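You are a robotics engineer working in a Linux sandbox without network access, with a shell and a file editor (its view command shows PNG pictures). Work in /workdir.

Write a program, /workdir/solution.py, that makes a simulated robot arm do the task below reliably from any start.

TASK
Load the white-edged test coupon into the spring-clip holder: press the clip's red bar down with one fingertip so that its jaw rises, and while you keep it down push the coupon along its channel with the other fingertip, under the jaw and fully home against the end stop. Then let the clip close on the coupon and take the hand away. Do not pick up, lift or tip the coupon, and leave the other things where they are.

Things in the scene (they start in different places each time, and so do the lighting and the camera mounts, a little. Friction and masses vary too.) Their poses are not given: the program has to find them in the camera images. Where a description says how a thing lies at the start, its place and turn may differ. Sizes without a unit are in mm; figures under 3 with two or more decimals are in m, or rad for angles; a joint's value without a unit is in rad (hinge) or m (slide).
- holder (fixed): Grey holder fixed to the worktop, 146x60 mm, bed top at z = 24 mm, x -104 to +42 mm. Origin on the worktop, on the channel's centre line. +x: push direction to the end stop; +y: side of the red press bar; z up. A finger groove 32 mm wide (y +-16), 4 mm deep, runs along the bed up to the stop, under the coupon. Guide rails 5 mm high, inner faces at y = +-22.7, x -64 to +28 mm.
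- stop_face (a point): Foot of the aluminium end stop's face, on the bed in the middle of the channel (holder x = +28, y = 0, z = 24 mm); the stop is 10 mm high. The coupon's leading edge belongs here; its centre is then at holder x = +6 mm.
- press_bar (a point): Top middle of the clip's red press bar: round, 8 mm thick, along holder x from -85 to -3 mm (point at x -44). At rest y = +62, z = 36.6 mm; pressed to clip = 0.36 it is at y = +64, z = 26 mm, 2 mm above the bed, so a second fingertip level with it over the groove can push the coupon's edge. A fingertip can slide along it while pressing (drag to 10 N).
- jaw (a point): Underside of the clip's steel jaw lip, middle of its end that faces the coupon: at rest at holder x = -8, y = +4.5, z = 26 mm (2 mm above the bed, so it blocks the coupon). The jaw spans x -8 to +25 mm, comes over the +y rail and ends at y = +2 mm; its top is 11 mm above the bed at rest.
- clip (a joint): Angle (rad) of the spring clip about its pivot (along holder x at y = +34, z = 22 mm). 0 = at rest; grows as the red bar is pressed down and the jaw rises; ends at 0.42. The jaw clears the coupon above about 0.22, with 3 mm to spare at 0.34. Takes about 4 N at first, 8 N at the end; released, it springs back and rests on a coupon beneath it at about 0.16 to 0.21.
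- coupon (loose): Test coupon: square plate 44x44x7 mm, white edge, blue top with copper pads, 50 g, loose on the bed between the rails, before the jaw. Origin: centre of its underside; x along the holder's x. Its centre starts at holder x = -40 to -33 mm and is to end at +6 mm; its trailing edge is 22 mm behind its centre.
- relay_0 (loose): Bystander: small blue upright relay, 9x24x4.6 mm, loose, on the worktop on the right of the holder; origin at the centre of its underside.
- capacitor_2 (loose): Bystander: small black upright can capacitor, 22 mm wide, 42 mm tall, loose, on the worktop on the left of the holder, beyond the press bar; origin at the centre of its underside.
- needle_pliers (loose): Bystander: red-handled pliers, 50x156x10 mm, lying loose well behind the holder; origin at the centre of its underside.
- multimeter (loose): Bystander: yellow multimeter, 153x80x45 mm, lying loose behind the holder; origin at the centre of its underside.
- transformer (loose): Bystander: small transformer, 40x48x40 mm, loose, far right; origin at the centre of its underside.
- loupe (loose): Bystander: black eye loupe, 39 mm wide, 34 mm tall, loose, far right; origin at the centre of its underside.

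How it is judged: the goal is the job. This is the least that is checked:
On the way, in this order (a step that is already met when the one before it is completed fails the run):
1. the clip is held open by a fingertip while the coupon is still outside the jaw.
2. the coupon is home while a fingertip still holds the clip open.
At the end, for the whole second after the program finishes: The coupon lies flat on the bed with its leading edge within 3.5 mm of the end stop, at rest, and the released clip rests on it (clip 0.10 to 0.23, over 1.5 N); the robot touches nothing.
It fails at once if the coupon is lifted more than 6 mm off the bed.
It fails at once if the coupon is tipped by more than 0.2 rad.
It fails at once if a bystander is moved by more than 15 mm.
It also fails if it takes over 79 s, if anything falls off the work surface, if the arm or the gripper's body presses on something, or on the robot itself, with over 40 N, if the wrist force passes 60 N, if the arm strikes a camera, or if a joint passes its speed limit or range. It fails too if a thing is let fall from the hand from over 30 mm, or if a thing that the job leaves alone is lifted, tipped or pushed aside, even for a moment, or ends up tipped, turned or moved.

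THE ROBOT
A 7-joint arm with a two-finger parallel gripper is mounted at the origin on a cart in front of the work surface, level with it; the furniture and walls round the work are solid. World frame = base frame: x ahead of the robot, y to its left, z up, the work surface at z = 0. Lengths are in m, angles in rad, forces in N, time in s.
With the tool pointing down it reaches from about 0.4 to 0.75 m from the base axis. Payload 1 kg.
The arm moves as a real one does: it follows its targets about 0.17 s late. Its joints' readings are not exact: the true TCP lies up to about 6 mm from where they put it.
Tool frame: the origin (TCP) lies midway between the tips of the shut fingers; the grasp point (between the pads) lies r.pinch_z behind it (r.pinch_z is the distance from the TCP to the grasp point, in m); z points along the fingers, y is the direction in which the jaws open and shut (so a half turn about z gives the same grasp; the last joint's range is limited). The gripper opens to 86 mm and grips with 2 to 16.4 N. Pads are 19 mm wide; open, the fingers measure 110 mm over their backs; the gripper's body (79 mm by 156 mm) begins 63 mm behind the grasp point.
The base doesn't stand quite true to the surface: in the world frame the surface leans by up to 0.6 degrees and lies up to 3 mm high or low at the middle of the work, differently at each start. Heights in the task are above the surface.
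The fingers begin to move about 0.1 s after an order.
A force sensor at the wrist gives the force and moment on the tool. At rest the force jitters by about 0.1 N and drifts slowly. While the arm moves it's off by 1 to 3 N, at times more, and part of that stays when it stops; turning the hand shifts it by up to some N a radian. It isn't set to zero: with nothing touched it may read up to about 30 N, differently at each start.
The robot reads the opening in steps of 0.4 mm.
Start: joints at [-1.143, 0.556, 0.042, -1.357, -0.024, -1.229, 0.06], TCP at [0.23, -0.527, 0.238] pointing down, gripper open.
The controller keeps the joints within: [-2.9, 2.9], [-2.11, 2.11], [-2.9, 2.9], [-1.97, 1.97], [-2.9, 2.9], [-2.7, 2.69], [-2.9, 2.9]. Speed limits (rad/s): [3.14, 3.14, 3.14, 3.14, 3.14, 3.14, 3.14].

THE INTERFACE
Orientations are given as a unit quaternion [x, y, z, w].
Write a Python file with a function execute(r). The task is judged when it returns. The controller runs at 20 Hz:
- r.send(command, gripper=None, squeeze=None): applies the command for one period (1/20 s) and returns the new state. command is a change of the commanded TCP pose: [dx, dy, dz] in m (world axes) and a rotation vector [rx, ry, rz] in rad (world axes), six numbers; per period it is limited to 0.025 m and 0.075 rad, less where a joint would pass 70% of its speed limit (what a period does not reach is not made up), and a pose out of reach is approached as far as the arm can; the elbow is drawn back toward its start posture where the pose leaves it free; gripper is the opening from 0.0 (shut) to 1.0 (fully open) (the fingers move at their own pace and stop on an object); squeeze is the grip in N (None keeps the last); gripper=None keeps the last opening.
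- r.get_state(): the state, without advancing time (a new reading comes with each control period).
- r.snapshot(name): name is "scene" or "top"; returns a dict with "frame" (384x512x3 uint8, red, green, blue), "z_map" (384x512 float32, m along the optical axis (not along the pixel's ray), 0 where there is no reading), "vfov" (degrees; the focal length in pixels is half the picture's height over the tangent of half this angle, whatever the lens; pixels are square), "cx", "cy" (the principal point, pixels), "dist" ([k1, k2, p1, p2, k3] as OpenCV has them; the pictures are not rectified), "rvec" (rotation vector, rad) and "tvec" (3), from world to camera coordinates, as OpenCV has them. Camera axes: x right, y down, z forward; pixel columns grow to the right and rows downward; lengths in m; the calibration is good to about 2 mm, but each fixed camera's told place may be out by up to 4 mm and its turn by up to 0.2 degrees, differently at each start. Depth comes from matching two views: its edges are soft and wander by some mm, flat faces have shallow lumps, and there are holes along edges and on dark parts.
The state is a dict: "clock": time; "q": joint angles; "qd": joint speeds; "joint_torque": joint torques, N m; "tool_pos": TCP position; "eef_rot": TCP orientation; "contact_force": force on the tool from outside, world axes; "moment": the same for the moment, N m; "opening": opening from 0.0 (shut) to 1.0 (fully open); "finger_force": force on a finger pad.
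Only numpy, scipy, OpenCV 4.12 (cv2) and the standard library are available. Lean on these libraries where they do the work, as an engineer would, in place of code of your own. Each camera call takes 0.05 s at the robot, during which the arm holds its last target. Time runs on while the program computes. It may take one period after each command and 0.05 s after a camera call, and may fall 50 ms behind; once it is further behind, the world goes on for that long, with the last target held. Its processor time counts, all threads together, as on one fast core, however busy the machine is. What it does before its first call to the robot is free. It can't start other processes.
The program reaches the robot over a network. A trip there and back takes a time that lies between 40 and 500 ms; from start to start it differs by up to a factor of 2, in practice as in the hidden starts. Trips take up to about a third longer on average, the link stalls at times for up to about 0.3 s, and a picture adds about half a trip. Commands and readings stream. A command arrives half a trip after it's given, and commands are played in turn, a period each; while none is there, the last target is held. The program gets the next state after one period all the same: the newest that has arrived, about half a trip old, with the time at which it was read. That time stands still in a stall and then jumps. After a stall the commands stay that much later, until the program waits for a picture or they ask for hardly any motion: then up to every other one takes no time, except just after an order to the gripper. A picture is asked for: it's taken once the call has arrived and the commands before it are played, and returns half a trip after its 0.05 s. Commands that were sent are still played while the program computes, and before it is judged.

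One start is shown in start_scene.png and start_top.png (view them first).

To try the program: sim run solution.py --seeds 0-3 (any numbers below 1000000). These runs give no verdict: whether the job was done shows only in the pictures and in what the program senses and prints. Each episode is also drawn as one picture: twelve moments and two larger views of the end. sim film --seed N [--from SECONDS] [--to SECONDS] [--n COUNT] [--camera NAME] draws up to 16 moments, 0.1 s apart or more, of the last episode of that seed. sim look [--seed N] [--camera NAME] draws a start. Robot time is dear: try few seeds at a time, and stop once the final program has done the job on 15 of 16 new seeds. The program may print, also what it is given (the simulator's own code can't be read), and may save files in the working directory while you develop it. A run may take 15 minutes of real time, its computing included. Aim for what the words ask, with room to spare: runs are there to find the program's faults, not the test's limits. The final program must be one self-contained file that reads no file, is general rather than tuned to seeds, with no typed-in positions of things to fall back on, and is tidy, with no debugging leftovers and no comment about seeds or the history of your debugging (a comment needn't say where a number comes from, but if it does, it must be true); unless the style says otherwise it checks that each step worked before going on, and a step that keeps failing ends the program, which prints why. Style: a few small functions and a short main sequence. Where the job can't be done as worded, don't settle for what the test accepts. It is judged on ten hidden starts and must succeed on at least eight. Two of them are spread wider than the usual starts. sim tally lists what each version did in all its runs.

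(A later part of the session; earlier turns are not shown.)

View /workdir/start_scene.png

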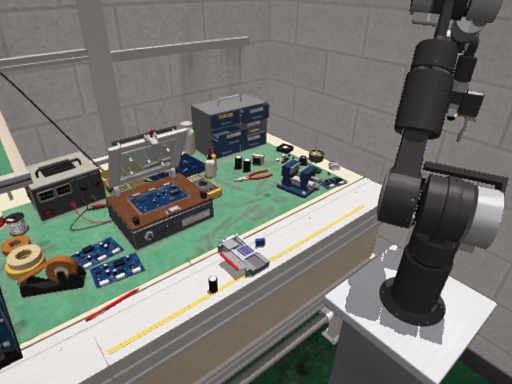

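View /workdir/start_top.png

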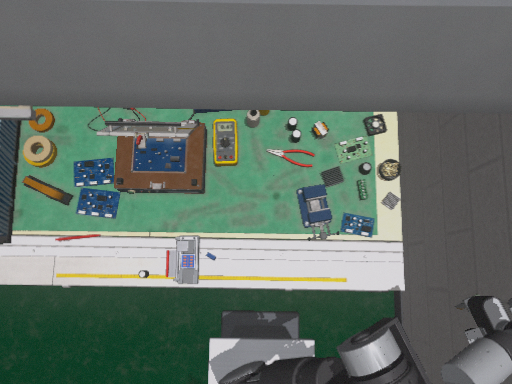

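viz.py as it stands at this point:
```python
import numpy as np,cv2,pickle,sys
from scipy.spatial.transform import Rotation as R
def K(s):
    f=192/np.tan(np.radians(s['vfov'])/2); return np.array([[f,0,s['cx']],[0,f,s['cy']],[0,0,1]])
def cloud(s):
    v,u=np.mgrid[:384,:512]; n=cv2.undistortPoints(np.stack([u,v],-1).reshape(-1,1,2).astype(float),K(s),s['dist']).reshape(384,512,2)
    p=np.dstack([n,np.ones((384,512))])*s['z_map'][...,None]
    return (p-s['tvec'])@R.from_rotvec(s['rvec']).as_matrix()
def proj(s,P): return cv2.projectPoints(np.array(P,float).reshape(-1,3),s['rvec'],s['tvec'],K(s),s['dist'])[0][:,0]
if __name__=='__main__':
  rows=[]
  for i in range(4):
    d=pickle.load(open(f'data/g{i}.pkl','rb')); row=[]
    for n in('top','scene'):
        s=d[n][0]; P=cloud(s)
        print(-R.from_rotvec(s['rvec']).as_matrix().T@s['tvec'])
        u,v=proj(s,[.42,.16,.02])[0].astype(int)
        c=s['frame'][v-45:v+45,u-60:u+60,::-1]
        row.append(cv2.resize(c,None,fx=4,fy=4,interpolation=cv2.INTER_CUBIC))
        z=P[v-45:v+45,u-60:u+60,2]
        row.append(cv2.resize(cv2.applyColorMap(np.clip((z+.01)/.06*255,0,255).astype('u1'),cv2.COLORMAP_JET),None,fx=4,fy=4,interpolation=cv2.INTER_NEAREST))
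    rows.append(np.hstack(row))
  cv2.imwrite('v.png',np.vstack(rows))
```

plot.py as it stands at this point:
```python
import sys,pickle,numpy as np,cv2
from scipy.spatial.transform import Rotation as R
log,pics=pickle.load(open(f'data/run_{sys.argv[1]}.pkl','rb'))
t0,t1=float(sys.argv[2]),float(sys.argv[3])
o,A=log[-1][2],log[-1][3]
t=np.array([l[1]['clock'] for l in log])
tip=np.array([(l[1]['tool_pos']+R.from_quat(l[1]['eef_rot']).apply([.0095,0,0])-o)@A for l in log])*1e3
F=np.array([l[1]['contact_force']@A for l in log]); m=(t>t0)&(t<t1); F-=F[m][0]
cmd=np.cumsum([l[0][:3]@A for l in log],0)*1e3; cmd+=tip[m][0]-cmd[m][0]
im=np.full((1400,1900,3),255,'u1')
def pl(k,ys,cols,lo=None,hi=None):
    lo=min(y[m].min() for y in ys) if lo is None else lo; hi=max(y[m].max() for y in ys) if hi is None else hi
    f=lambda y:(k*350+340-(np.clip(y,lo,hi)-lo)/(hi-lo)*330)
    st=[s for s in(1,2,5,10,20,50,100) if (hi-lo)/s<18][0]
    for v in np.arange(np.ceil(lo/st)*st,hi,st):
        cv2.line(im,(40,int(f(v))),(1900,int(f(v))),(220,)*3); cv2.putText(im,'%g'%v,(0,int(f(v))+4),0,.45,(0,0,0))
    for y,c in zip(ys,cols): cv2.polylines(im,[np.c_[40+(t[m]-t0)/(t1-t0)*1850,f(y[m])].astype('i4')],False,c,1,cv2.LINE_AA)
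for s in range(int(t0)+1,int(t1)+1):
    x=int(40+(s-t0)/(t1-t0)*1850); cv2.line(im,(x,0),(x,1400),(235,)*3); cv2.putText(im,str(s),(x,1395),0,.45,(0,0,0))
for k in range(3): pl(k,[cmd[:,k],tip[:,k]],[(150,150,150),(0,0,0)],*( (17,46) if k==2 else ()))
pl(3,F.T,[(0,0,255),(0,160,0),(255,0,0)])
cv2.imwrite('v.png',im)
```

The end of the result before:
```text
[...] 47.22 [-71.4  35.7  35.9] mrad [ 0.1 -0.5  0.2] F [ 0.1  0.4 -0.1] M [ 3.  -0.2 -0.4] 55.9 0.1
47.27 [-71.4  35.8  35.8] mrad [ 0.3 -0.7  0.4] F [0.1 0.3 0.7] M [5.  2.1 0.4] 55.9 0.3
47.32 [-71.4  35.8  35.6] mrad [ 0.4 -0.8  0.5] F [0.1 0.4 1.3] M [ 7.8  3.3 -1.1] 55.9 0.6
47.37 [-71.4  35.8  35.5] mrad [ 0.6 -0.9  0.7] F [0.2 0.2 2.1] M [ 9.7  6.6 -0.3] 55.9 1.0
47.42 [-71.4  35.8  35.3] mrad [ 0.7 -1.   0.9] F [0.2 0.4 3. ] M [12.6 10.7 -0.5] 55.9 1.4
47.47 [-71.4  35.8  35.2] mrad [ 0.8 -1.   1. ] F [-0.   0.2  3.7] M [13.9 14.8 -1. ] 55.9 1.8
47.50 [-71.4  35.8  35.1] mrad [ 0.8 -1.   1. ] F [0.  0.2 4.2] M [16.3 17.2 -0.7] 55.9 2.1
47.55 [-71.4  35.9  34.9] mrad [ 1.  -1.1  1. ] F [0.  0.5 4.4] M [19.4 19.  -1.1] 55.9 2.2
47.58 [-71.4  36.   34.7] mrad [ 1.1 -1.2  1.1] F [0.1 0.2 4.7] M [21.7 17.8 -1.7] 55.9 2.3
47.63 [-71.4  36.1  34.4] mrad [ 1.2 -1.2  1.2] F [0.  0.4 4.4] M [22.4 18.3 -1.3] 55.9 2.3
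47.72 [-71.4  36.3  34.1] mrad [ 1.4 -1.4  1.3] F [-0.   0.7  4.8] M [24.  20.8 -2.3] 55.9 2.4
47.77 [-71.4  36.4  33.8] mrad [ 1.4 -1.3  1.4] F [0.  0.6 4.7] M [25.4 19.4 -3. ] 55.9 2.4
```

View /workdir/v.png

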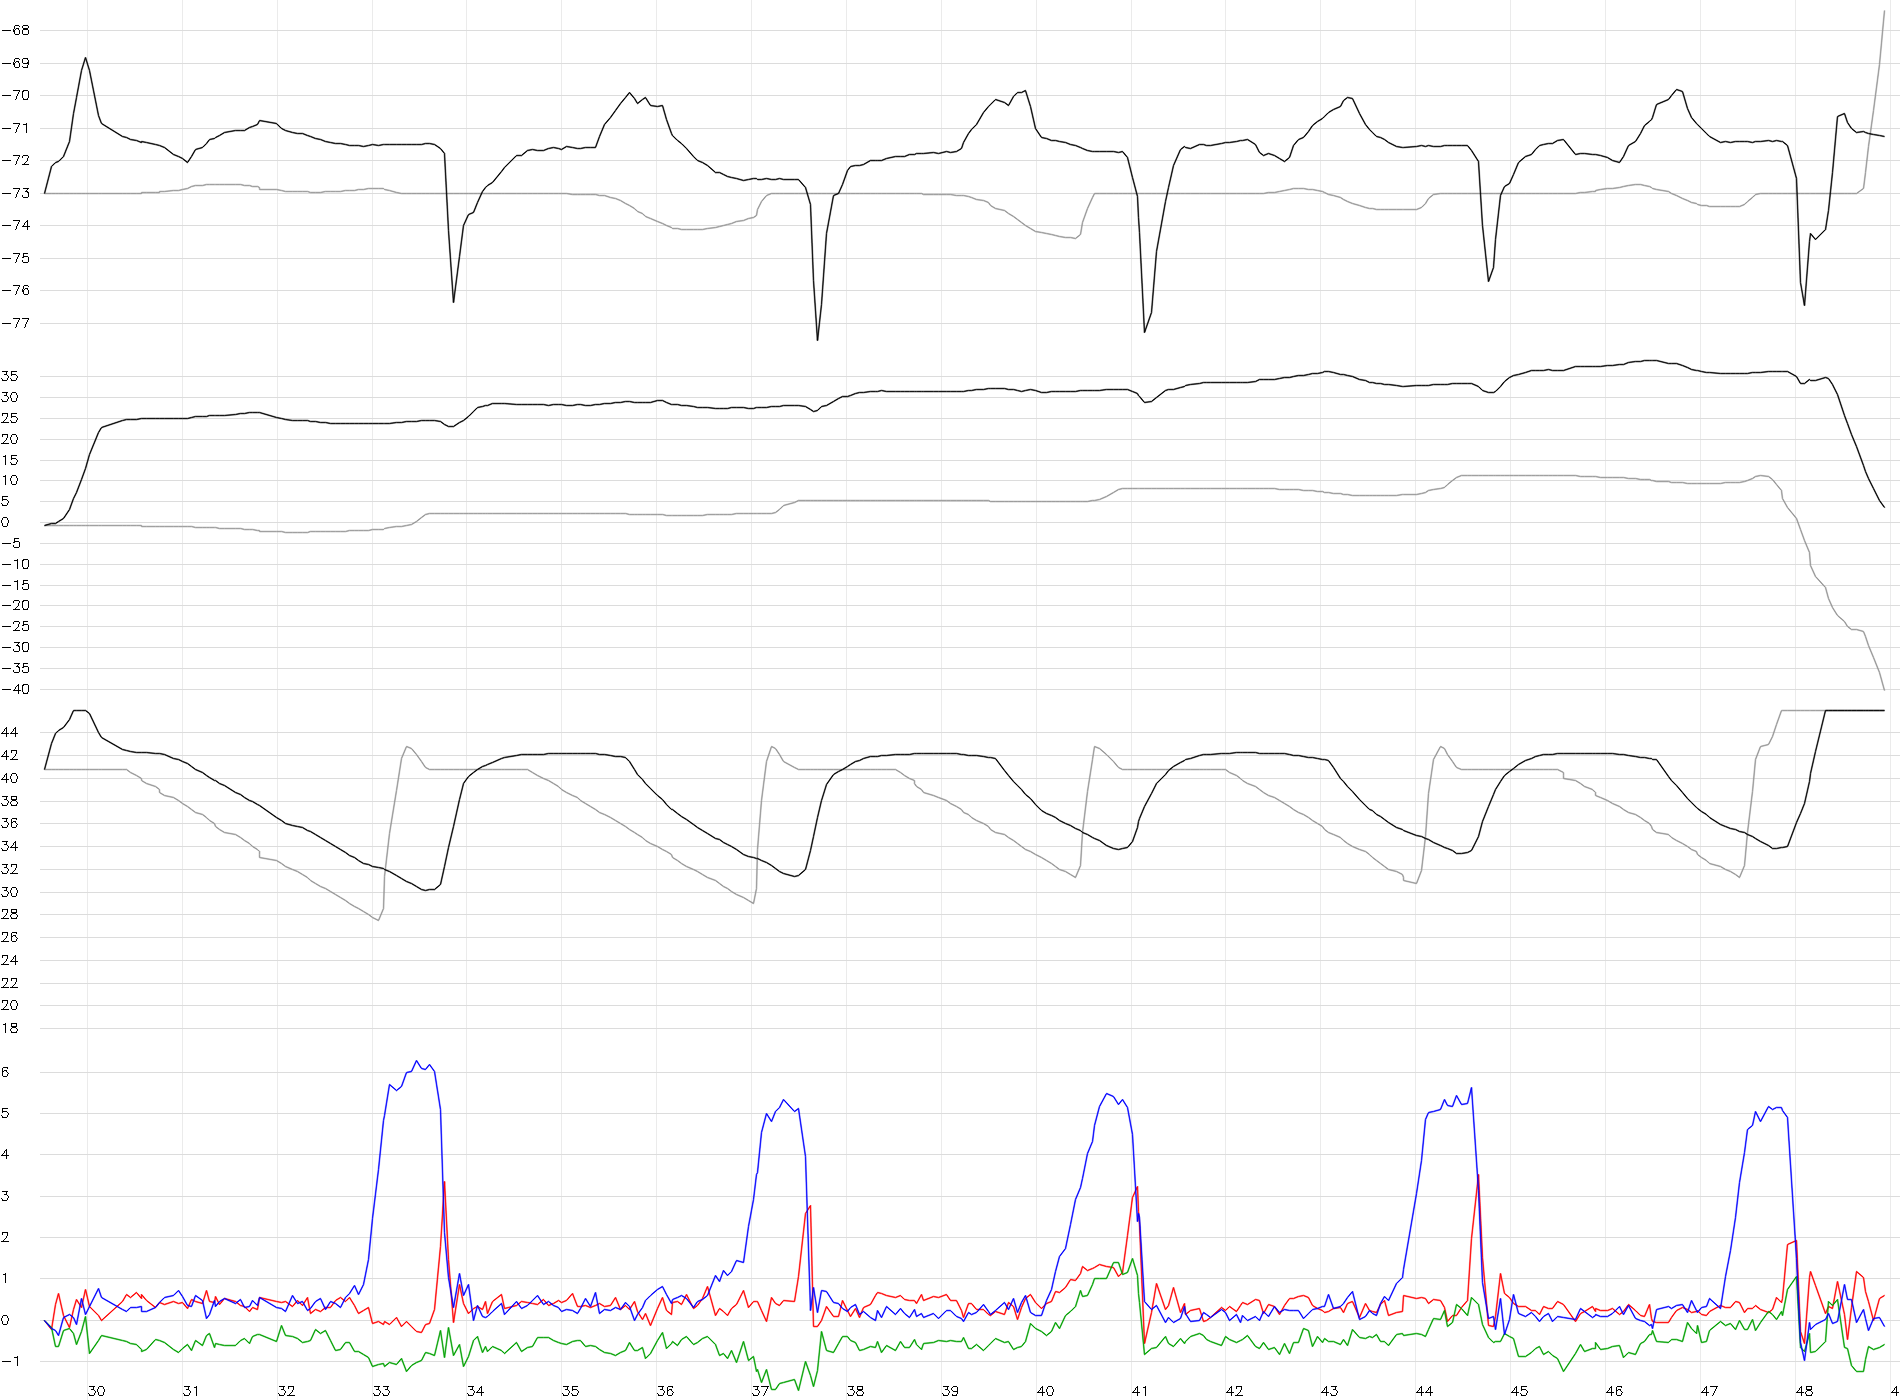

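```bash
cd /workdir; cat > v5.py <<'E'
from viz import *
log,pics=pickle.load(open('data/t1.pkl','rb'))
o=[]
for sc,tp,s in pics[:3]:
    Q=R.from_quat(s['eef_rot']); im=cv2.resize(sc['frame'][...,::-1],None,fx=4,fy=4,interpolation=cv2.INTER_CUBIC)
    def poly(P,c):
        uv=(proj(sc,s['tool_pos']+Q.apply(P)+[-.002,-.003,-.003])+.5)*4; cv2.polylines(im,[uv.astype('i4')],True,c,1)
    for h,c in((.0745,(0,0,255)),(.09,(0,255,255))): poly([[a*.025,b*.078,-h] for a,b in((1,1),(1,-1),(-1,-1),(-1,1))],c)
    g=s['opening']*.043
    for sg in(1,-1): poly([[a*.0095,sg*(g+b*.0082),0] for a,b in((1,1),(1,0),(-1,0),(-1,1))],(255,0,255))
    u,v=(proj(sc,s['tool_pos'])[0]*4).astype(int); o.append(im[v-400:v+170,u-320:u+320])
cv2.imwrite('v.png',np.hstack(o))
Z=[]
for i in range(20):
    P=cloud(pickle.load(open(f'data/g{i}.pkl','rb'))['top'][0]); P=P[(P[...,2]<.5)]
    Z.append([[np.median(P[(abs(P[:,0]-x)<.004)&(abs(P[:,1]-y)<.004)][:,2].tolist() or [0]) for y in np.arange(-.09,-.2,-.01)] for x in np.arange(.5,.66,.01)])
print((np.median(Z,0)*1e3).astype(int))
E
python3 v5.py
```

View /workdir/v.png

```text
[[ 0  0  0  3 14 68 73 70 70 59 37 28]
 [ 0 -1  1  6 22 92 94 91 88 86 74 46]
 [ 1  0  2  6 25 90 94 94 94 92 90 74]
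 [ 0  0  1  7 18 79 87 89 90 93 87 73]
 [ 0  0  2  8 17 48 54 64 72 78 75 56]
 [ 0  0  1 11 18 40 44 45 42 41 31 25]
 [ 0 -1  2 12 39 49 46 44 36 35 26 15]
 [-1  0  6 21 86 84 79 64 43 33 20  7]
 [-1  0 10 59 92 92 92 92 87 73 19  5]
 [-1  2 11 74 93 93 96 94 92 85 33 10]
 [ 0  4 16 71 81 88 89 93 91 78 38 13]
 [ 0  2 15 33 47 55 70 73 82 70 10 15]
 [ 0 -1  6 12 20 17 20 20 25 37 15 14]
 [ 0  0  0  0  2  4  6 10 16 19 20 12]
 [ 0  0 -1  0  0  0  0  1  0  2  7 13]
 [ 0 -1  1  0  1  0  0  0  0  0  9 12]
 [ 0  1  1  0  1  0  1  1  1  3 11 13]]
```

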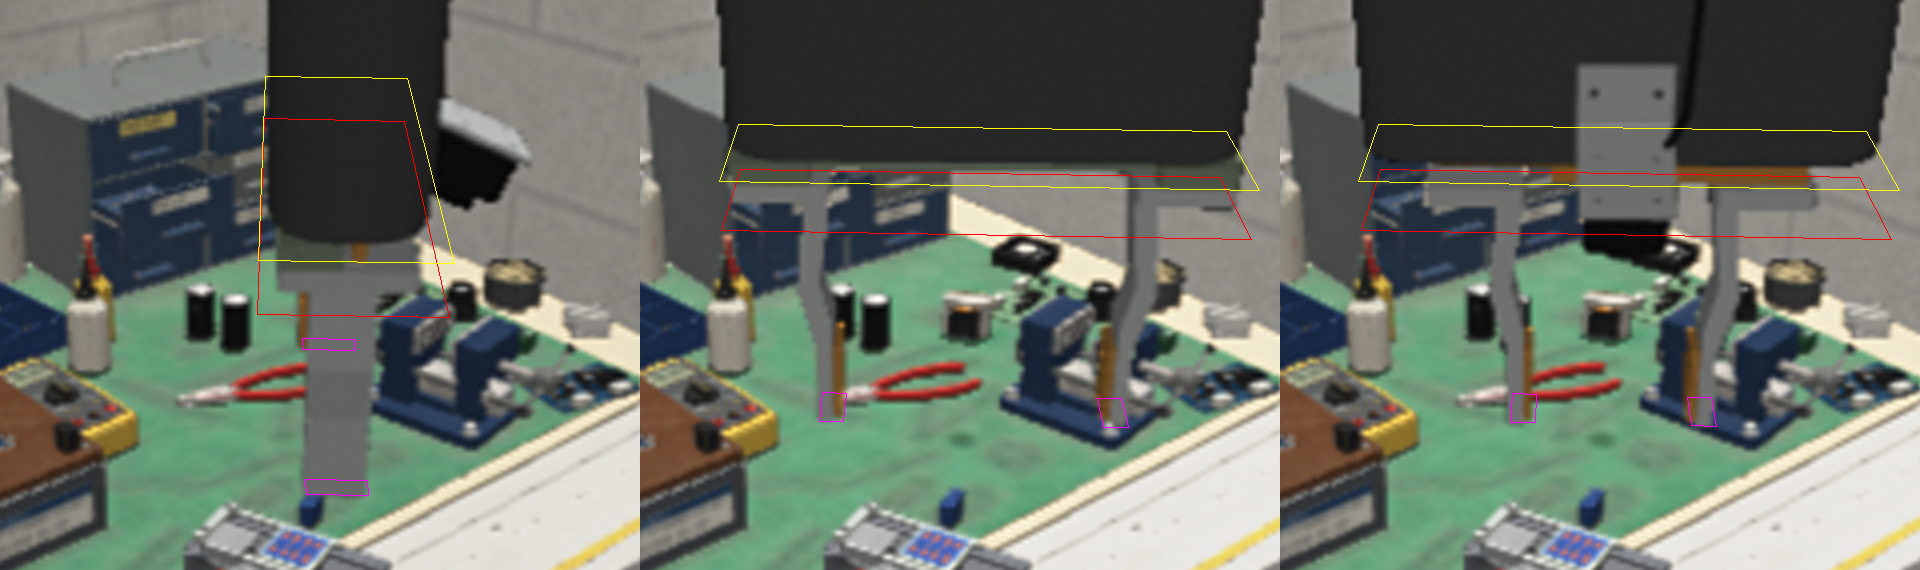

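```bash
cd /workdir; cat > solution.py <<'E'
"""Load the test coupon into the spring-clip holder.

The top camera finds the holder, three light touches fix its place in the arm's own readings,
then one fingertip holds the red bar down while the other pushes the coupon home.
Units are m, rad, N and s. Hand positions are in the holder's frame and refer to the "tip":
the point midway between the lowest, leading edges of the two fingertips.
"""
import cv2
import numpy as np
from scipy import ndimage
from scipy.spatial.transform import Rotation

# Holder and coupon
BED_Z, SIDE_Y, RAIL_X, RAIL_TOP, STOP_X = 0.024, -0.030, -0.064, 0.029, 0.028
BAR_X, BAR_Y, BAR_TOP, BAR_RADIUS, BAR_STROKE = -0.044, 0.062, 0.0366, 0.004, 0.0106
COUPON_SIZE, COUPON_TOP = 0.044, 0.031

# Hand
FINGER_WIDTH, FINGER_THICKNESS, FULL_GAP, SQUEEZE = 0.019, 0.0083, 0.086, 16.0
LEAN = 0.25                     # keeps the wrist far enough from the base when the holder is near
PUSH_PAD_Y, PRESS_PAD_Y = 0.002, 0.061      # where the two pads' faces run
PERIOD = 0.05
STEER_GAIN = 1.0                # 1/s; the arm yields under load, so slow moves steer by the measured tip
TOUCH_SPEED, TOUCH_FORCE = 0.005, 2.5
PUSH_SPEED, SEAT_FORCE, FORCE_LIMIT = 0.012, 4.0, 18.0
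TRIES, LAST_START = 3, 53.0     # a step begun later than this might overrun the time allowed
X, Y, Z = np.eye(3)


class StepFailed(Exception):
    """A step did not have the effect it should have."""


def require(condition, reason):
    if not condition:
        raise StepFailed(reason)


def grid(x_range, y_range, z, step):
    x, y = np.meshgrid(np.arange(*x_range, step), np.arange(*y_range, step), indexing="ij")
    return np.dstack([x, y, np.full_like(x, z)])


def colours_at(shot, points):
    """Redness and blueness of a picture at a grid of world points."""
    focal = shot["frame"].shape[0] / 2 / np.tan(np.radians(shot["vfov"]) / 2)
    lens = np.array([[focal, 0, shot["cx"]], [0, focal, shot["cy"]], [0, 0, 1]])
    pixels = cv2.projectPoints(points.reshape(-1, 3), shot["rvec"], shot["tvec"], lens, shot["dist"])[0]
    pixels = pixels.reshape(*points.shape[:2], 2).astype(np.float32)
    red, green, blue = cv2.split(cv2.remap(shot["frame"].astype(np.float32), pixels, None, cv2.INTER_LINEAR))
    return (red - np.maximum(green, blue)) / (red + 20), (blue - green) / (blue + 20)


def coupon_points(shot, origin, axes):
    """Holder-frame points, one per square mm, at which the coupon's blue top shows in the channel."""
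    points = grid((-0.075, 0.04), (-0.03, 0.03), COUPON_TOP, 0.001)
    blue = colours_at(shot, origin + points @ axes.T)[1] > 0.15
    return points[ndimage.binary_fill_holes(ndimage.binary_closing(blue, iterations=5))]


def find_holder(r):
    """Origin and axes of the holder, from a red bar of the right size with the coupon beside it."""
    shot = r.snapshot("top")
    points = grid((0.25, 0.85), (-0.45, 0.5), BAR_TOP - BAR_RADIUS, 0.0025)
    redness = colours_at(shot, points)[0]
    labels, _ = ndimage.label(redness > 0.35)
    for label in np.flatnonzero(np.bincount(labels.ravel()) > 35)[1:]:
        blob = ndimage.binary_dilation(labels == label, iterations=2)
        weights = np.clip(redness[blob] - 0.15, 0, None)
        middle = np.average(points[blob], axis=0, weights=weights)
        spread, directions = np.linalg.eigh(np.cov(points[blob][:, :2].T, aweights=weights))
        width, length = np.sqrt(12 * spread)
        if width > 0.014 or not 0.065 < length < 0.095:
            continue
        for x, y in (directions[:, 1], -directions[:, 1]):
            axes = Rotation.from_euler("z", np.arctan2(y, x)).as_matrix()
            origin = middle - axes @ [BAR_X, BAR_Y, BAR_TOP - BAR_RADIUS]
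            coupon = coupon_points(shot, origin, axes)
            if len(coupon) > 800 and abs(coupon[:, 1].mean()) < 0.005:
                return origin, axes
    raise StepFailed("no red bar with a coupon beside it is in view")


class Hand:
    """Moves the leaning hand in the holder's frame; target is the commanded tip, tip the measured one."""

    def __init__(self, r, origin, axes):
        self.r, self.origin, self.axes = r, origin, axes
        self.attitude = Rotation.from_matrix(axes) * Rotation.from_euler("xy", [np.pi, LEAN])
        self.state = r.get_state()
        self.target = self.tip

    @property
    def tip(self):
        edge = Rotation.from_quat(self.state["eef_rot"]).apply(X * FINGER_WIDTH / 2)
        return (self.state["tool_pos"] + edge - self.origin) @ self.axes

    @property
    def force(self):
        return self.state["contact_force"] @ self.axes

    def shift_frame(self, axis, amount):
        """Correct the holder's place by what a touch has shown."""
        require(abs(amount) < 0.016, f"a touch came {1000 * amount:.0f} mm from where it was expected")
        self.origin = self.origin + self.axes @ axis * amount
        self.target = self.target - axis * amount

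    def step(self, shift=np.zeros(3), turn=np.zeros(3), **grip):
        self.state = self.r.send(np.r_[self.axes @ shift, turn], **grip)
        self.target = self.target + shift

    def set_gap(self, gap):
        self.step(gripper=gap / FULL_GAP, squeeze=SQUEEZE)

    def settle(self):
        """Wait until the readings have caught up with the commands."""
        track = []
        for _ in range(60):
            self.step()
            now = self.state["clock"]
            track.append((now, self.tip))
            recent = [tip for clock, tip in track if clock > now - 0.25]
            if now - track[0][0] > 0.7 and len(recent) > 2 and np.ptp(recent, axis=0).max() < 0.0003:
                return

    def glide(self, goal, speed=0.04, turn=np.zeros(3)):
        """Send a smooth straight move, without waiting for the arm to follow."""
        shift = goal - self.target
        duration = max(np.linalg.norm(shift) / speed, np.linalg.norm(turn) / 0.6, 0.3)
        phase = np.linspace(0, np.pi, int(duration / PERIOD) + 1)
        for share in -np.diff(np.cos(phase)) / 2:
            self.step(share * shift, share * turn)

    def travel(self, goal, speed):
        """From rest, make a long move and take up the working attitude on the way."""
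        self.glide(goal, speed, (self.attitude * Rotation.from_quat(self.state["eef_rot"]).inv()).as_rotvec())
        self.settle()
        self.target = self.tip

    def move(self, goal, tolerance=0.0012):
        """Bring the tip to a point in free space."""
        for _ in range(TRIES):
            self.glide(goal)
            self.settle()
            if np.linalg.norm(goal - self.tip) < tolerance:
                return
            self.target = self.tip
        raise StepFailed(f"the hand stays {1000 * np.linalg.norm(goal - self.tip):.1f} mm from its goal")

    def creep(self, point, direction, speed):
        """Advance for one period along the line through a point, steering back onto that line."""
        error = point - self.tip
        self.step((direction * speed + STEER_GAIN * (error - direction * (error @ direction))) * PERIOD)

    def touch(self, start, direction, reach):
        """Creep from a start point until something resists, and return where the tip was then."""
        self.move(start)
        zero = self.force
        while (zero - self.force) @ direction < TOUCH_FORCE:
            require((self.target - start) @ direction < reach + 0.006, "a touch found nothing")
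            self.creep(start, direction, TOUCH_SPEED)
        return self.tip

    def rise(self):
        """Go straight up, slowly until clear of the clip."""
        self.glide(np.r_[self.target[:2], max(self.target[2], 0.045)], 0.012)
        self.glide(np.r_[self.target[:2], 0.15], 0.12)
        self.settle()


def overhang(tip_z, height):
    """How far the leaning fingers' front face lies ahead of the tip at a given height."""
    return (height - tip_z) * np.tan(LEAN)


def feel_holder(hand):
    """Touch the bed, the holder's side and the end of a rail with shut fingers, and correct the frame."""
    rear, beside = RAIL_X - 0.018, SIDE_Y - FINGER_THICKNESS - 0.015
    hand.set_gap(0)
    hand.travel([BAR_X, 0, 0.15], 0.25)
    hand.travel([rear, SIDE_Y + 0.007, BED_Z + 0.018], 0.1)

    bed = hand.touch([rear, SIDE_Y + 0.007, BED_Z + 0.012], -Z, 0.025)
    hand.shift_frame(Z, bed[2] - BED_Z)
    hand.glide([rear, SIDE_Y + 0.007, BED_Z + 0.01])
    hand.glide([rear, beside, BED_Z + 0.01])

    side = hand.touch([rear, beside, BED_Z - 0.005], Y, 0.03)
    hand.shift_frame(Y, side[1] + FINGER_THICKNESS - SIDE_Y)
    hand.glide([rear, SIDE_Y - FINGER_THICKNESS - 0.005, BED_Z - 0.005])
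    hand.glide([rear, SIDE_Y - FINGER_THICKNESS - 0.005, BED_Z + 0.008])
    hand.glide([rear, SIDE_Y - 0.001, BED_Z + 0.008])

    rail = hand.touch([rear, SIDE_Y - 0.001, (BED_Z + RAIL_TOP) / 2], X, 0.032)
    hand.shift_frame(X, rail[0] + overhang(rail[2], RAIL_TOP) - RAIL_X)
    hand.glide(hand.tip - X * 0.008)


def press_bar(hand):
    """Open the clip with one fingertip, which sets the other down behind the coupon.

    Returns the point at which the tip is to be held and the force reading before contact.
    """
    start = np.array([RAIL_X - 0.009, (PUSH_PAD_Y + PRESS_PAD_Y) / 2, BAR_TOP + 0.005])
    gap = PRESS_PAD_Y - PUSH_PAD_Y
    hand.glide(np.r_[hand.target[:2], start[2] + 0.005], 0.06)
    hand.set_gap(gap)
    hand.move(start + Z * 0.002, 0.003)
    require(abs(hand.state["opening"] * FULL_GAP - gap) < 0.002, "the fingers did not open")
    zero = hand.force
    bar_z = hand.touch(start, -Z, 0.01)[2]
    require(-0.0035 < bar_z - BAR_TOP < 0.002, "the fingertip did not land on the red bar")

    point = np.r_[start[:2], bar_z - BAR_STROKE]
    for _ in range(80):
        hand.creep(point, -Z, min(1.5 * STEER_GAIN * (hand.tip[2] - point[2]), TOUCH_SPEED))
        load = (hand.force - zero)[2]
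        require(load < FORCE_LIMIT, "the red bar will not go down")
        if hand.tip[2] < point[2] + 0.001:
            require(load > 3, "the fingertip slipped off the red bar")
            return point, zero
    raise StepFailed("the red bar did not go down far enough")


def push_coupon(hand, point, zero):
    """Slide along the pressed bar until the force rises above the bar's drag at the end stop."""
    home = STOP_X - COUPON_SIZE - overhang(point[2], COUPON_TOP)
    drags = []
    while hand.target[0] < home + 0.045:
        left = home - hand.tip[0]
        hand.creep(point, X, np.clip(left, TOUCH_SPEED, PUSH_SPEED))
        resistance = (zero - hand.force)[0]
        require(resistance < FORCE_LIMIT, f"the coupon is stuck {1000 * left:.0f} mm short of the stop")
        require(hand.tip[2] < point[2] + 0.003, "the red bar was not kept down")
        require(left > -0.004, "the fingertip missed the coupon")
        if 0.004 < left < 0.025:
            drags.append(resistance)
        elif left < 0.0025 and resistance > np.median(drags or [0]) + SEAT_FORCE:
            require((hand.force - zero)[2] > 3, "the fingertip slipped off the red bar")
            return
    raise StepFailed("the end stop was not felt")


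def load_coupon(hand):
    point, zero = press_bar(hand)
    try:
        push_coupon(hand, point, zero)
    finally:
        # Unwind the push first, or the arm would spring forward as the fingertip leaves the bar.
        while hand.target[0] > hand.tip[0]:
            hand.creep(point, -X, PUSH_SPEED)


def check_home(r, origin, axes):
    """Confirm in a picture that the coupon, whose right half the jaw leaves bare, lies at the stop."""
    points = coupon_points(r.snapshot("top"), origin, axes)
    bare = points[points[:, 1] < -0.002]
    require(len(bare) > 400, "the coupon does not show in the channel")
    short = STOP_X - COUPON_SIZE / 2 - bare[:, 0].mean()
    require(abs(short) < 0.003, f"the coupon shows {1000 * short:.1f} mm from its place")
    print(f"Coupon loaded; the camera puts it {1000 * short:.1f} mm short of the stop.")


def attempt(r, step, *args, recover=None):
    """Run a step, and try it again after a failure while there is time."""
    for _ in range(TRIES):
        try:
            return step(*args)
        except StepFailed as failure:
            print(f"{step.__name__}: {failure}")
        if recover:
            recover()
        if r.get_state()["clock"] > LAST_START:
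            break
    raise StepFailed(f"{step.__name__} did not succeed")


def execute(r):
    try:
        origin, axes = attempt(r, find_holder, r)
        hand = Hand(r, origin, axes)
        parked = hand.tip
        attempt(r, feel_holder, hand, recover=hand.rise)
        attempt(r, load_coupon, hand, recover=hand.rise)
        hand.rise()
        hand.travel((hand.tip + parked) / 2, 0.25)
        attempt(r, check_home, r, origin, axes)
    except StepFailed as failure:
        print(f"Stopped: {failure}")
E
cat > shim.py <<'E'

_execute = execute
def execute(r):
    import pickle
    np.set_printoptions(suppress=True,precision=1)
    log=[]; pics=[]; hands=[]; G=globals(); out=[]
    class W:
        def get_state(s): return r.get_state()
        def snapshot(s,n):
            p=r.snapshot(n); pics.append((n,p)); return p
        def send(s,c,**k):
            st=r.send(c,**k); h=hands[-1]; log.append((np.array(c),st,h.origin.copy(),h.axes)); return st
    i0,sf,pb,pc=Hand.__init__,Hand.shift_frame,press_bar,push_coupon
    def init(s,*a): i0(s,*a); hands.append(s); out.append('holder %s yaw %.0f'%(s.origin*1e3,np.degrees(np.arctan2(s.axes[1,0],s.axes[0,0]))))
    def shift(s,a,m): out.append('%s %.1f (t%.0f)'%('xyz'[a.argmax()],m*1e3,s.state['clock'])); sf(s,a,m)
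    def press(h):
        p,z=pb(h); out.append('\n  press z %.1f tip %s F %s t%.0f'%(p[2]*1e3,h.tip*1e3,h.force-z,h.state['clock'])); return p,z
    def push(h,p,z):
        n=len(log)
        try: pc(h,p,z)
        finally:
            T=np.array([(l[1]['tool_pos']+Rotation.from_quat(l[1]['eef_rot']).apply([.0095,0,0])-h.origin)@h.axes for l in log[n:]]); F=np.array([l[1]['contact_force']@h.axes-z for l in log[n:]]); m=T[:,0]>-.06
            out.append('\n  push left %.1f F %s medF %s err min %s max %s t%.0f'%((STOP_X-COUPON_SIZE-overhang(p[2],COUPON_TOP)-h.tip[0])*1e3,h.force-z,np.median(F[m],0),(T[m]-p).min(0)[1:]*1e3,(T[m]-p).max(0)[1:]*1e3,h.state['clock']))
    Hand.__init__,Hand.shift_frame,G['press_bar'],G['push_coupon']=init,shift,press,push
    try: _execute(W()); pics.append(('scene',r.snapshot('scene')))
    finally:
        Hand.__init__,Hand.shift_frame,G['press_bar'],G['push_coupon']=i0,sf,pb,pc
        i=int(abs(pics[0][1]['tvec'][0])*1e6); print(' '.join(out),'id',i,'q4min %.2f'%min([l[1]['q'][3] for l in log]or[0]))
        pickle.dump((log,pics),open('data/run_%d.pkl'%i,'wb'))
E
cat solution.py shim.py > dev.py; sim run dev.py --seeds 16
```

```text
seed 16: ran (48.43 s)
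  peaks (forces smoothed over 0.04 s; joint_speed as a share of its limit): {'wrist_N': 21.6, 'joint_speed': 0.27}
  printed:
    Coupon loaded; the camera puts it -0.7 mm short of the stop.
    holder [455.5  29.9   0. ] yaw -7 z 2.9 (t9) y 0.0 (t15) x 3.9 (t22) 
      press z 23.8 tip [-73.3  33.5  24.8] F [-1.6  3.5  7.9] t30 
      push left -0.4 F [-12.4  -0.5  10.1] medF [-8.3  0.2  7.3] err min [-1.4 -0.4] max [-0.4  0.2] t38 id 44554 q4min -1.96
seed 16 drawn, picture: /workdir/pics/film_24_16.png
1 run
```

```bash
cd /workdir; python3 plot.py 44554 7 44; cat > endv.py <<'E'
from viz import *
o=[]
for i in sys.argv[1:]:
    log,pics=pickle.load(open(f'data/run_{i}.pkl','rb')); O,A=log[0][2],log[0][3]
    X,Y=np.meshgrid(np.arange(.06,-.12,-.0006),np.arange(.16,-.1,-.0006),indexing='ij')
    P=O+np.stack([X,Y,0*X+.031],-1)@A.T; row=[]
    for s in (pics[0][1],[p for n,p in pics if n=='top'][-1]):
        im=cv2.remap(s['frame'][...,::-1],proj(s,P).reshape(*X.shape,2).astype('f4'),None,cv2.INTER_CUBIC)
        row.append(im)
    o.append(np.hstack(row))
if len(o)%2: o.append(0*o[0])
cv2.imwrite('e.png',np.vstack([np.hstack(o[i:i+2]) for i in range(0,len(o),2)]))
E
python3 endv.py 44554
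```

View /workdir/v.png

View /workdir/e.png

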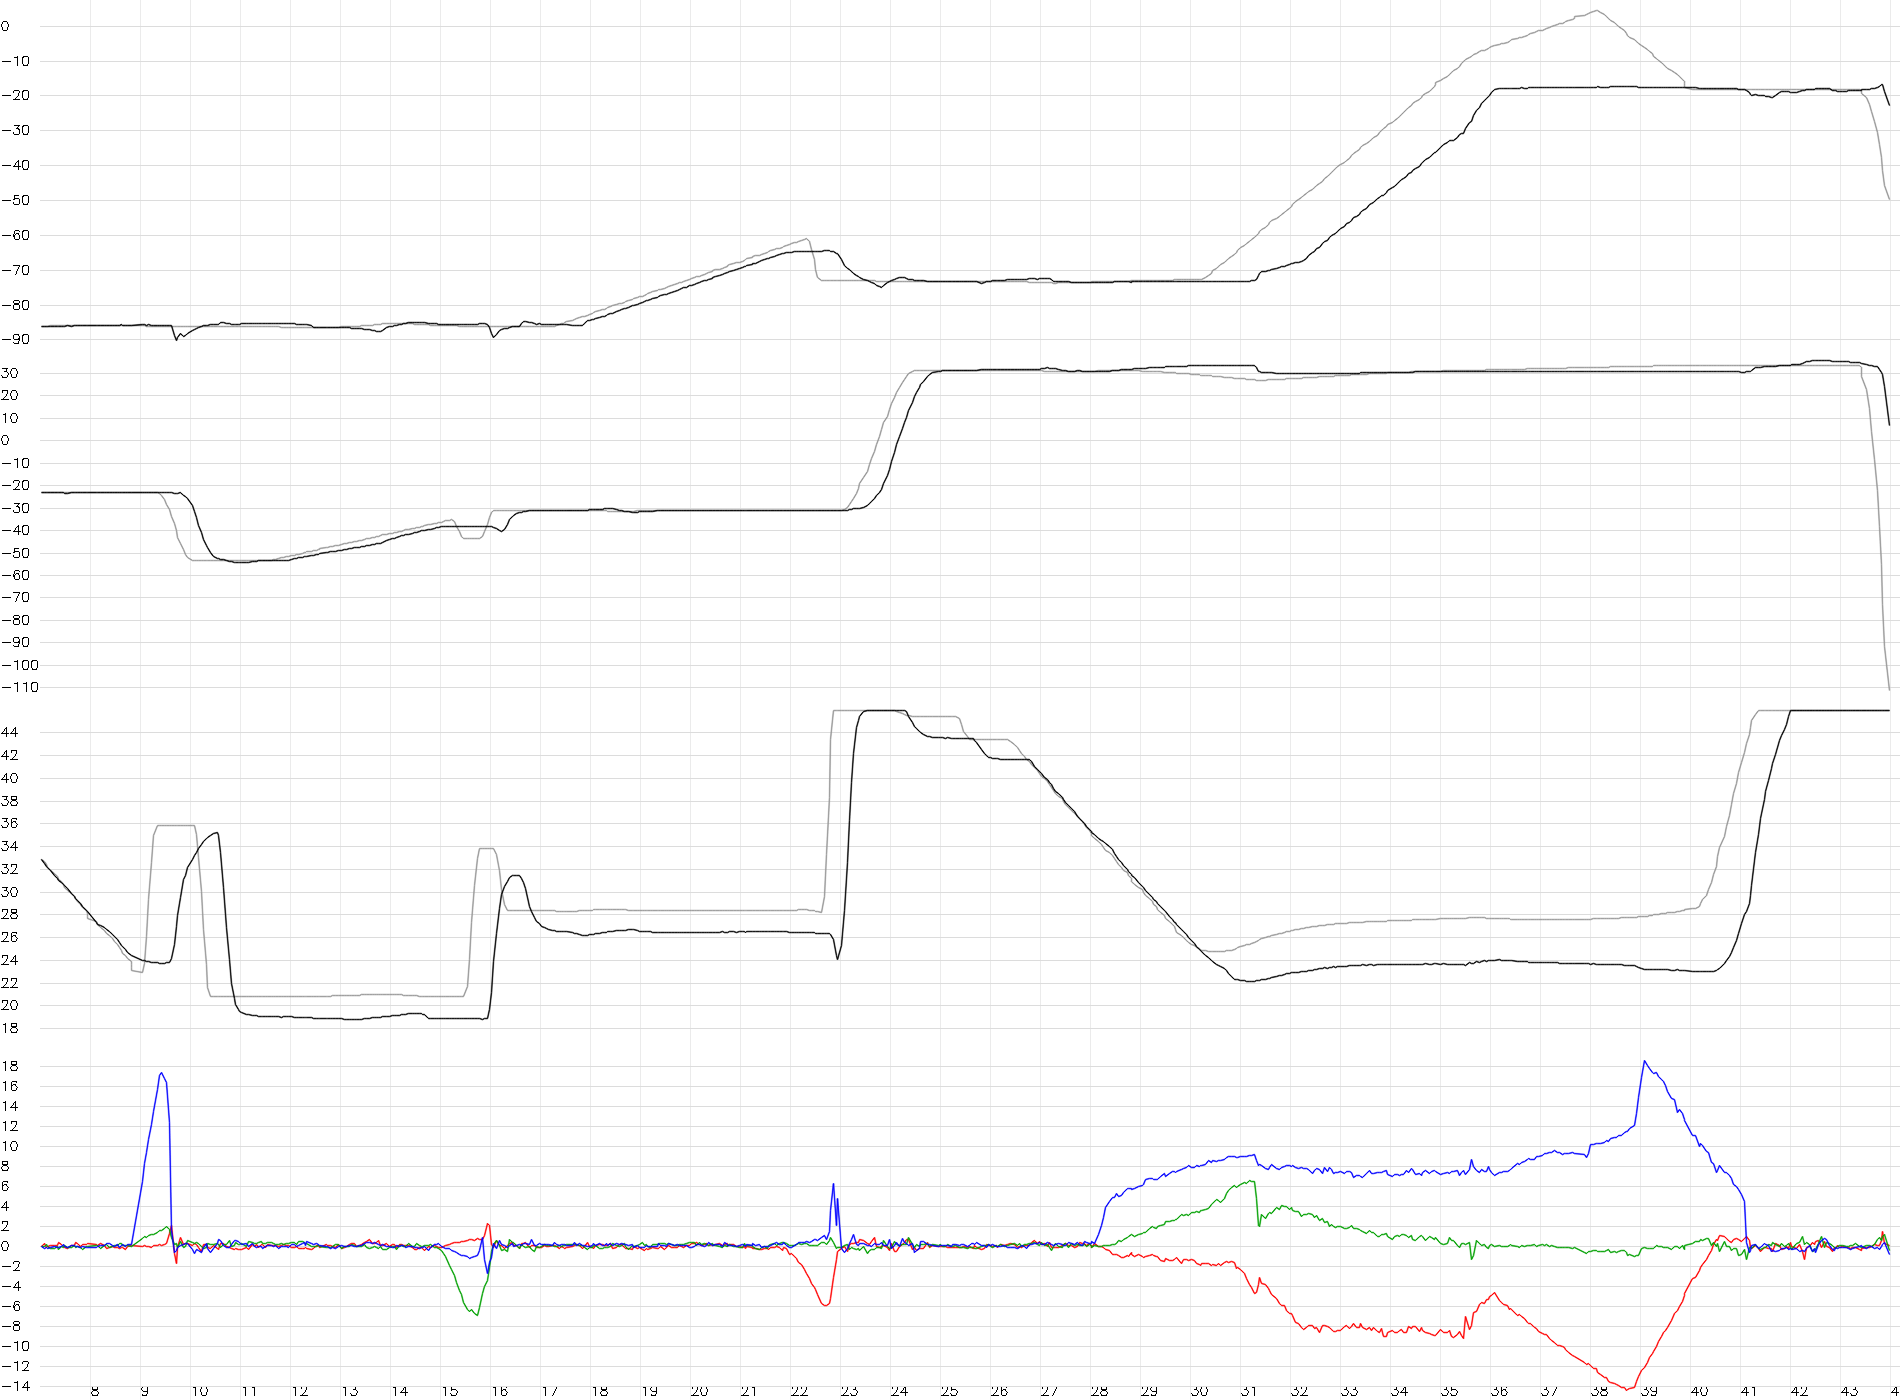

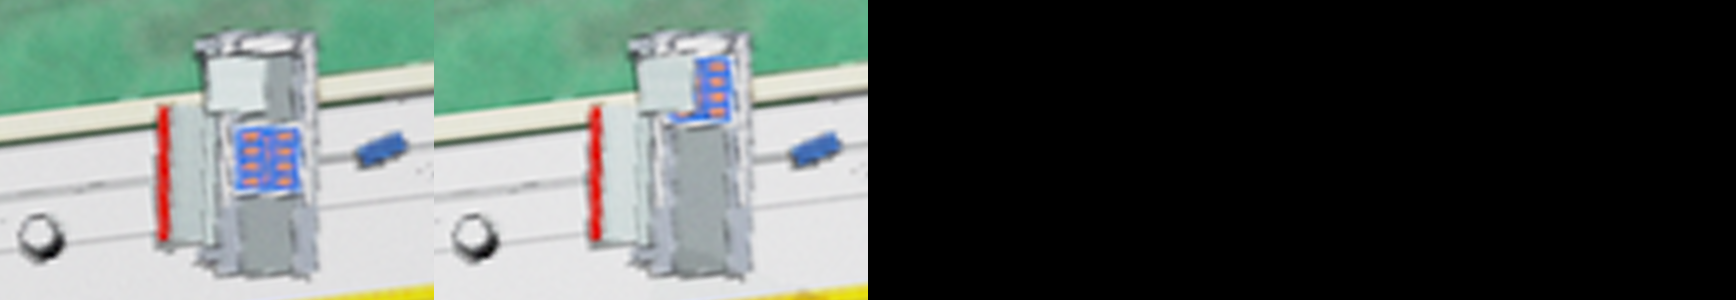

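```bash
cd /workdir; python3 - <<'E'
s=open('solution.py').read()
s=s.replace("hand.glide(hand.tip - X * 0.008)","hand.glide([RAIL_X - 0.009, SIDE_Y - 0.001, RAIL_TOP + 0.003], 0.02)")
s=s.replace("    point = np.r_[start[:2], bar_z - BAR_STROKE]\n","    point = np.array([start[0], start[1] + 0.001, bar_z - BAR_STROKE])     # the bar swings outward as it sinks\n")
open('solution.py','w').write(s)
E
cat solution.py shim.py > dev.py; sim run dev.py --seeds 1-3;  sim run dev.py --seeds 9-11
```

```text
seed 1: ran (58.83 s)
  peaks (forces smoothed over 0.04 s; joint_speed as a share of its limit): {'wrist_N': 18.47, 'joint_speed': 0.31}
  printed:
    load_coupon: the hand stays 2.4 mm from its goal
    Coupon loaded; the camera puts it -0.6 mm short of the stop.
    holder [485.2 134.2   0. ] yaw 20 z 1.3 (t11) y -9.2 (t15) x 2.7 (t22) 
      press z 24.2 tip [-73.4  33.9  25.2] F [-1.   5.6  8.3] t41 
      push left -0.6 F [-9.7 -4.   8.2] medF [-7.4 -0.6  7.2] err min [-2.4 -0.2] max [-1.3  0.4] t49 id 44519 q4min -1.94
seed 2: ran (49.43 s)
  peaks (forces smoothed over 0.04 s; joint_speed as a share of its limit): {'wrist_N': 18.57, 'joint_speed': 0.24}
  printed:
    Coupon loaded; the camera puts it 0.1 mm short of the stop.
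    holder [532.3 137.1   0. ] yaw -19 z -0.2 (t11) y -4.8 (t17) x 0.5 (t23) 
      press z 24.7 tip [-73.   34.   25.5] F [-1.   1.7  7.8] t32 
      push left 0.3 F [-10.1  -3.    8.6] medF [-6.8 -0.4  7.5] err min [-2.1 -0.9] max [-1.4  0.5] t39 id 58001 q4min -1.87
seed 3: ran (52.07 s)
  peaks (forces smoothed over 0.04 s; joint_speed as a share of its limit): {'wrist_N': 23.5, 'joint_speed': 0.22}
  printed:
    Coupon loaded; the camera puts it 0.2 mm short of the stop.
    holder [608.6  50.1   0. ] yaw 4 z -3.0 (t12) y -0.7 (t18) x 2.4 (t26) 
      press z 24.4 tip [-73.3  34.5  25.2] F [-1.2  4.6  7.8] t34 
      push left -0.4 F [-13.7  -2.2  11.3] medF [-8.9 -0.2  7.6] err min [-3.4 -0.6] max [-1.4  0.6] t42 id 49676 q4min -1.71
seed 1 drawn, picture: /workdir/pics/film_27_1.png
seed 2 drawn, picture: /workdir/pics/film_27_2.png
seed 3 drawn, picture: /workdir/pics/film_27_3.png
3 run
seed 9: ran (61.31 s)
  peaks (forces smoothed over 0.04 s; joint_speed as a share of its limit): {'wrist_N': 23.53, 'joint_speed': 0.21}
  printed:
    load_coupon: the hand stays 2.2 mm from its goal
    Coupon loaded; the camera puts it -1.0 mm short of the stop.
    holder [611.9  18.8   0. ] yaw 12 z 0.1 (t11) y -4.9 (t19) x -3.3 (t25) 
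      press z 23.8 tip [-73.1  34.4  24.5] F [-0.7  4.5  7.9] t43 
      push left -0.8 F [-13.5  -1.   11.8] medF [-8.6 -0.1  7.4] err min [-2.9 -0.4] max [-1.1  0.7] t51 id 49665 q4min -1.69
seed 10: ran (47.83 s)
  peaks (forces smoothed over 0.04 s; joint_speed as a share of its limit): {'wrist_N': 17.68, 'joint_speed': 0.23}
  printed:
    Coupon loaded; the camera puts it -0.2 mm short of the stop.
    holder [516.1  56.4   0. ] yaw -16 z 2.7 (t10) y -5.1 (t16) x 3.2 (t23) 
      press z 24.2 tip [-73.1  33.8  25. ] F [-1.1  1.4  8.1] t31 
      push left 0.1 F [-9.6 -3.3  8.6] medF [-6.5 -1.4  7.5] err min [-1.8 -0.8] max [-1.2  0.5] t38 id 36195 q4min -1.85
seed 11: ran (51.6 s)
  peaks (forces smoothed over 0.04 s; joint_speed as a share of its limit): {'wrist_N': 19.85, 'joint_speed': 0.21}
  printed:
    Coupon loaded; the camera puts it -0.5 mm short of the stop.
    holder [626.3  -1.7  -0. ] yaw -22 z -2.7 (t12) y -0.1 (t19) x 9.3 (t27) 
      press z 24.1 tip [-73.3  34.3  25. ] F [-2.3  2.3  7.5] t35 
      push left 0.2 F [-9.8 -2.2 10.5] medF [-7.5  0.2  7.5] err min [-2.  -1.1] max [-1.3  0.7] t42 id 37178 q4min -1.65
seed 9 drawn, picture: /workdir/pics/film_30_9.png
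seed 10 drawn, picture: /workdir/pics/film_30_10.png
seed 11 drawn, picture: /workdir/pics/film_30_11.png
3 run
```

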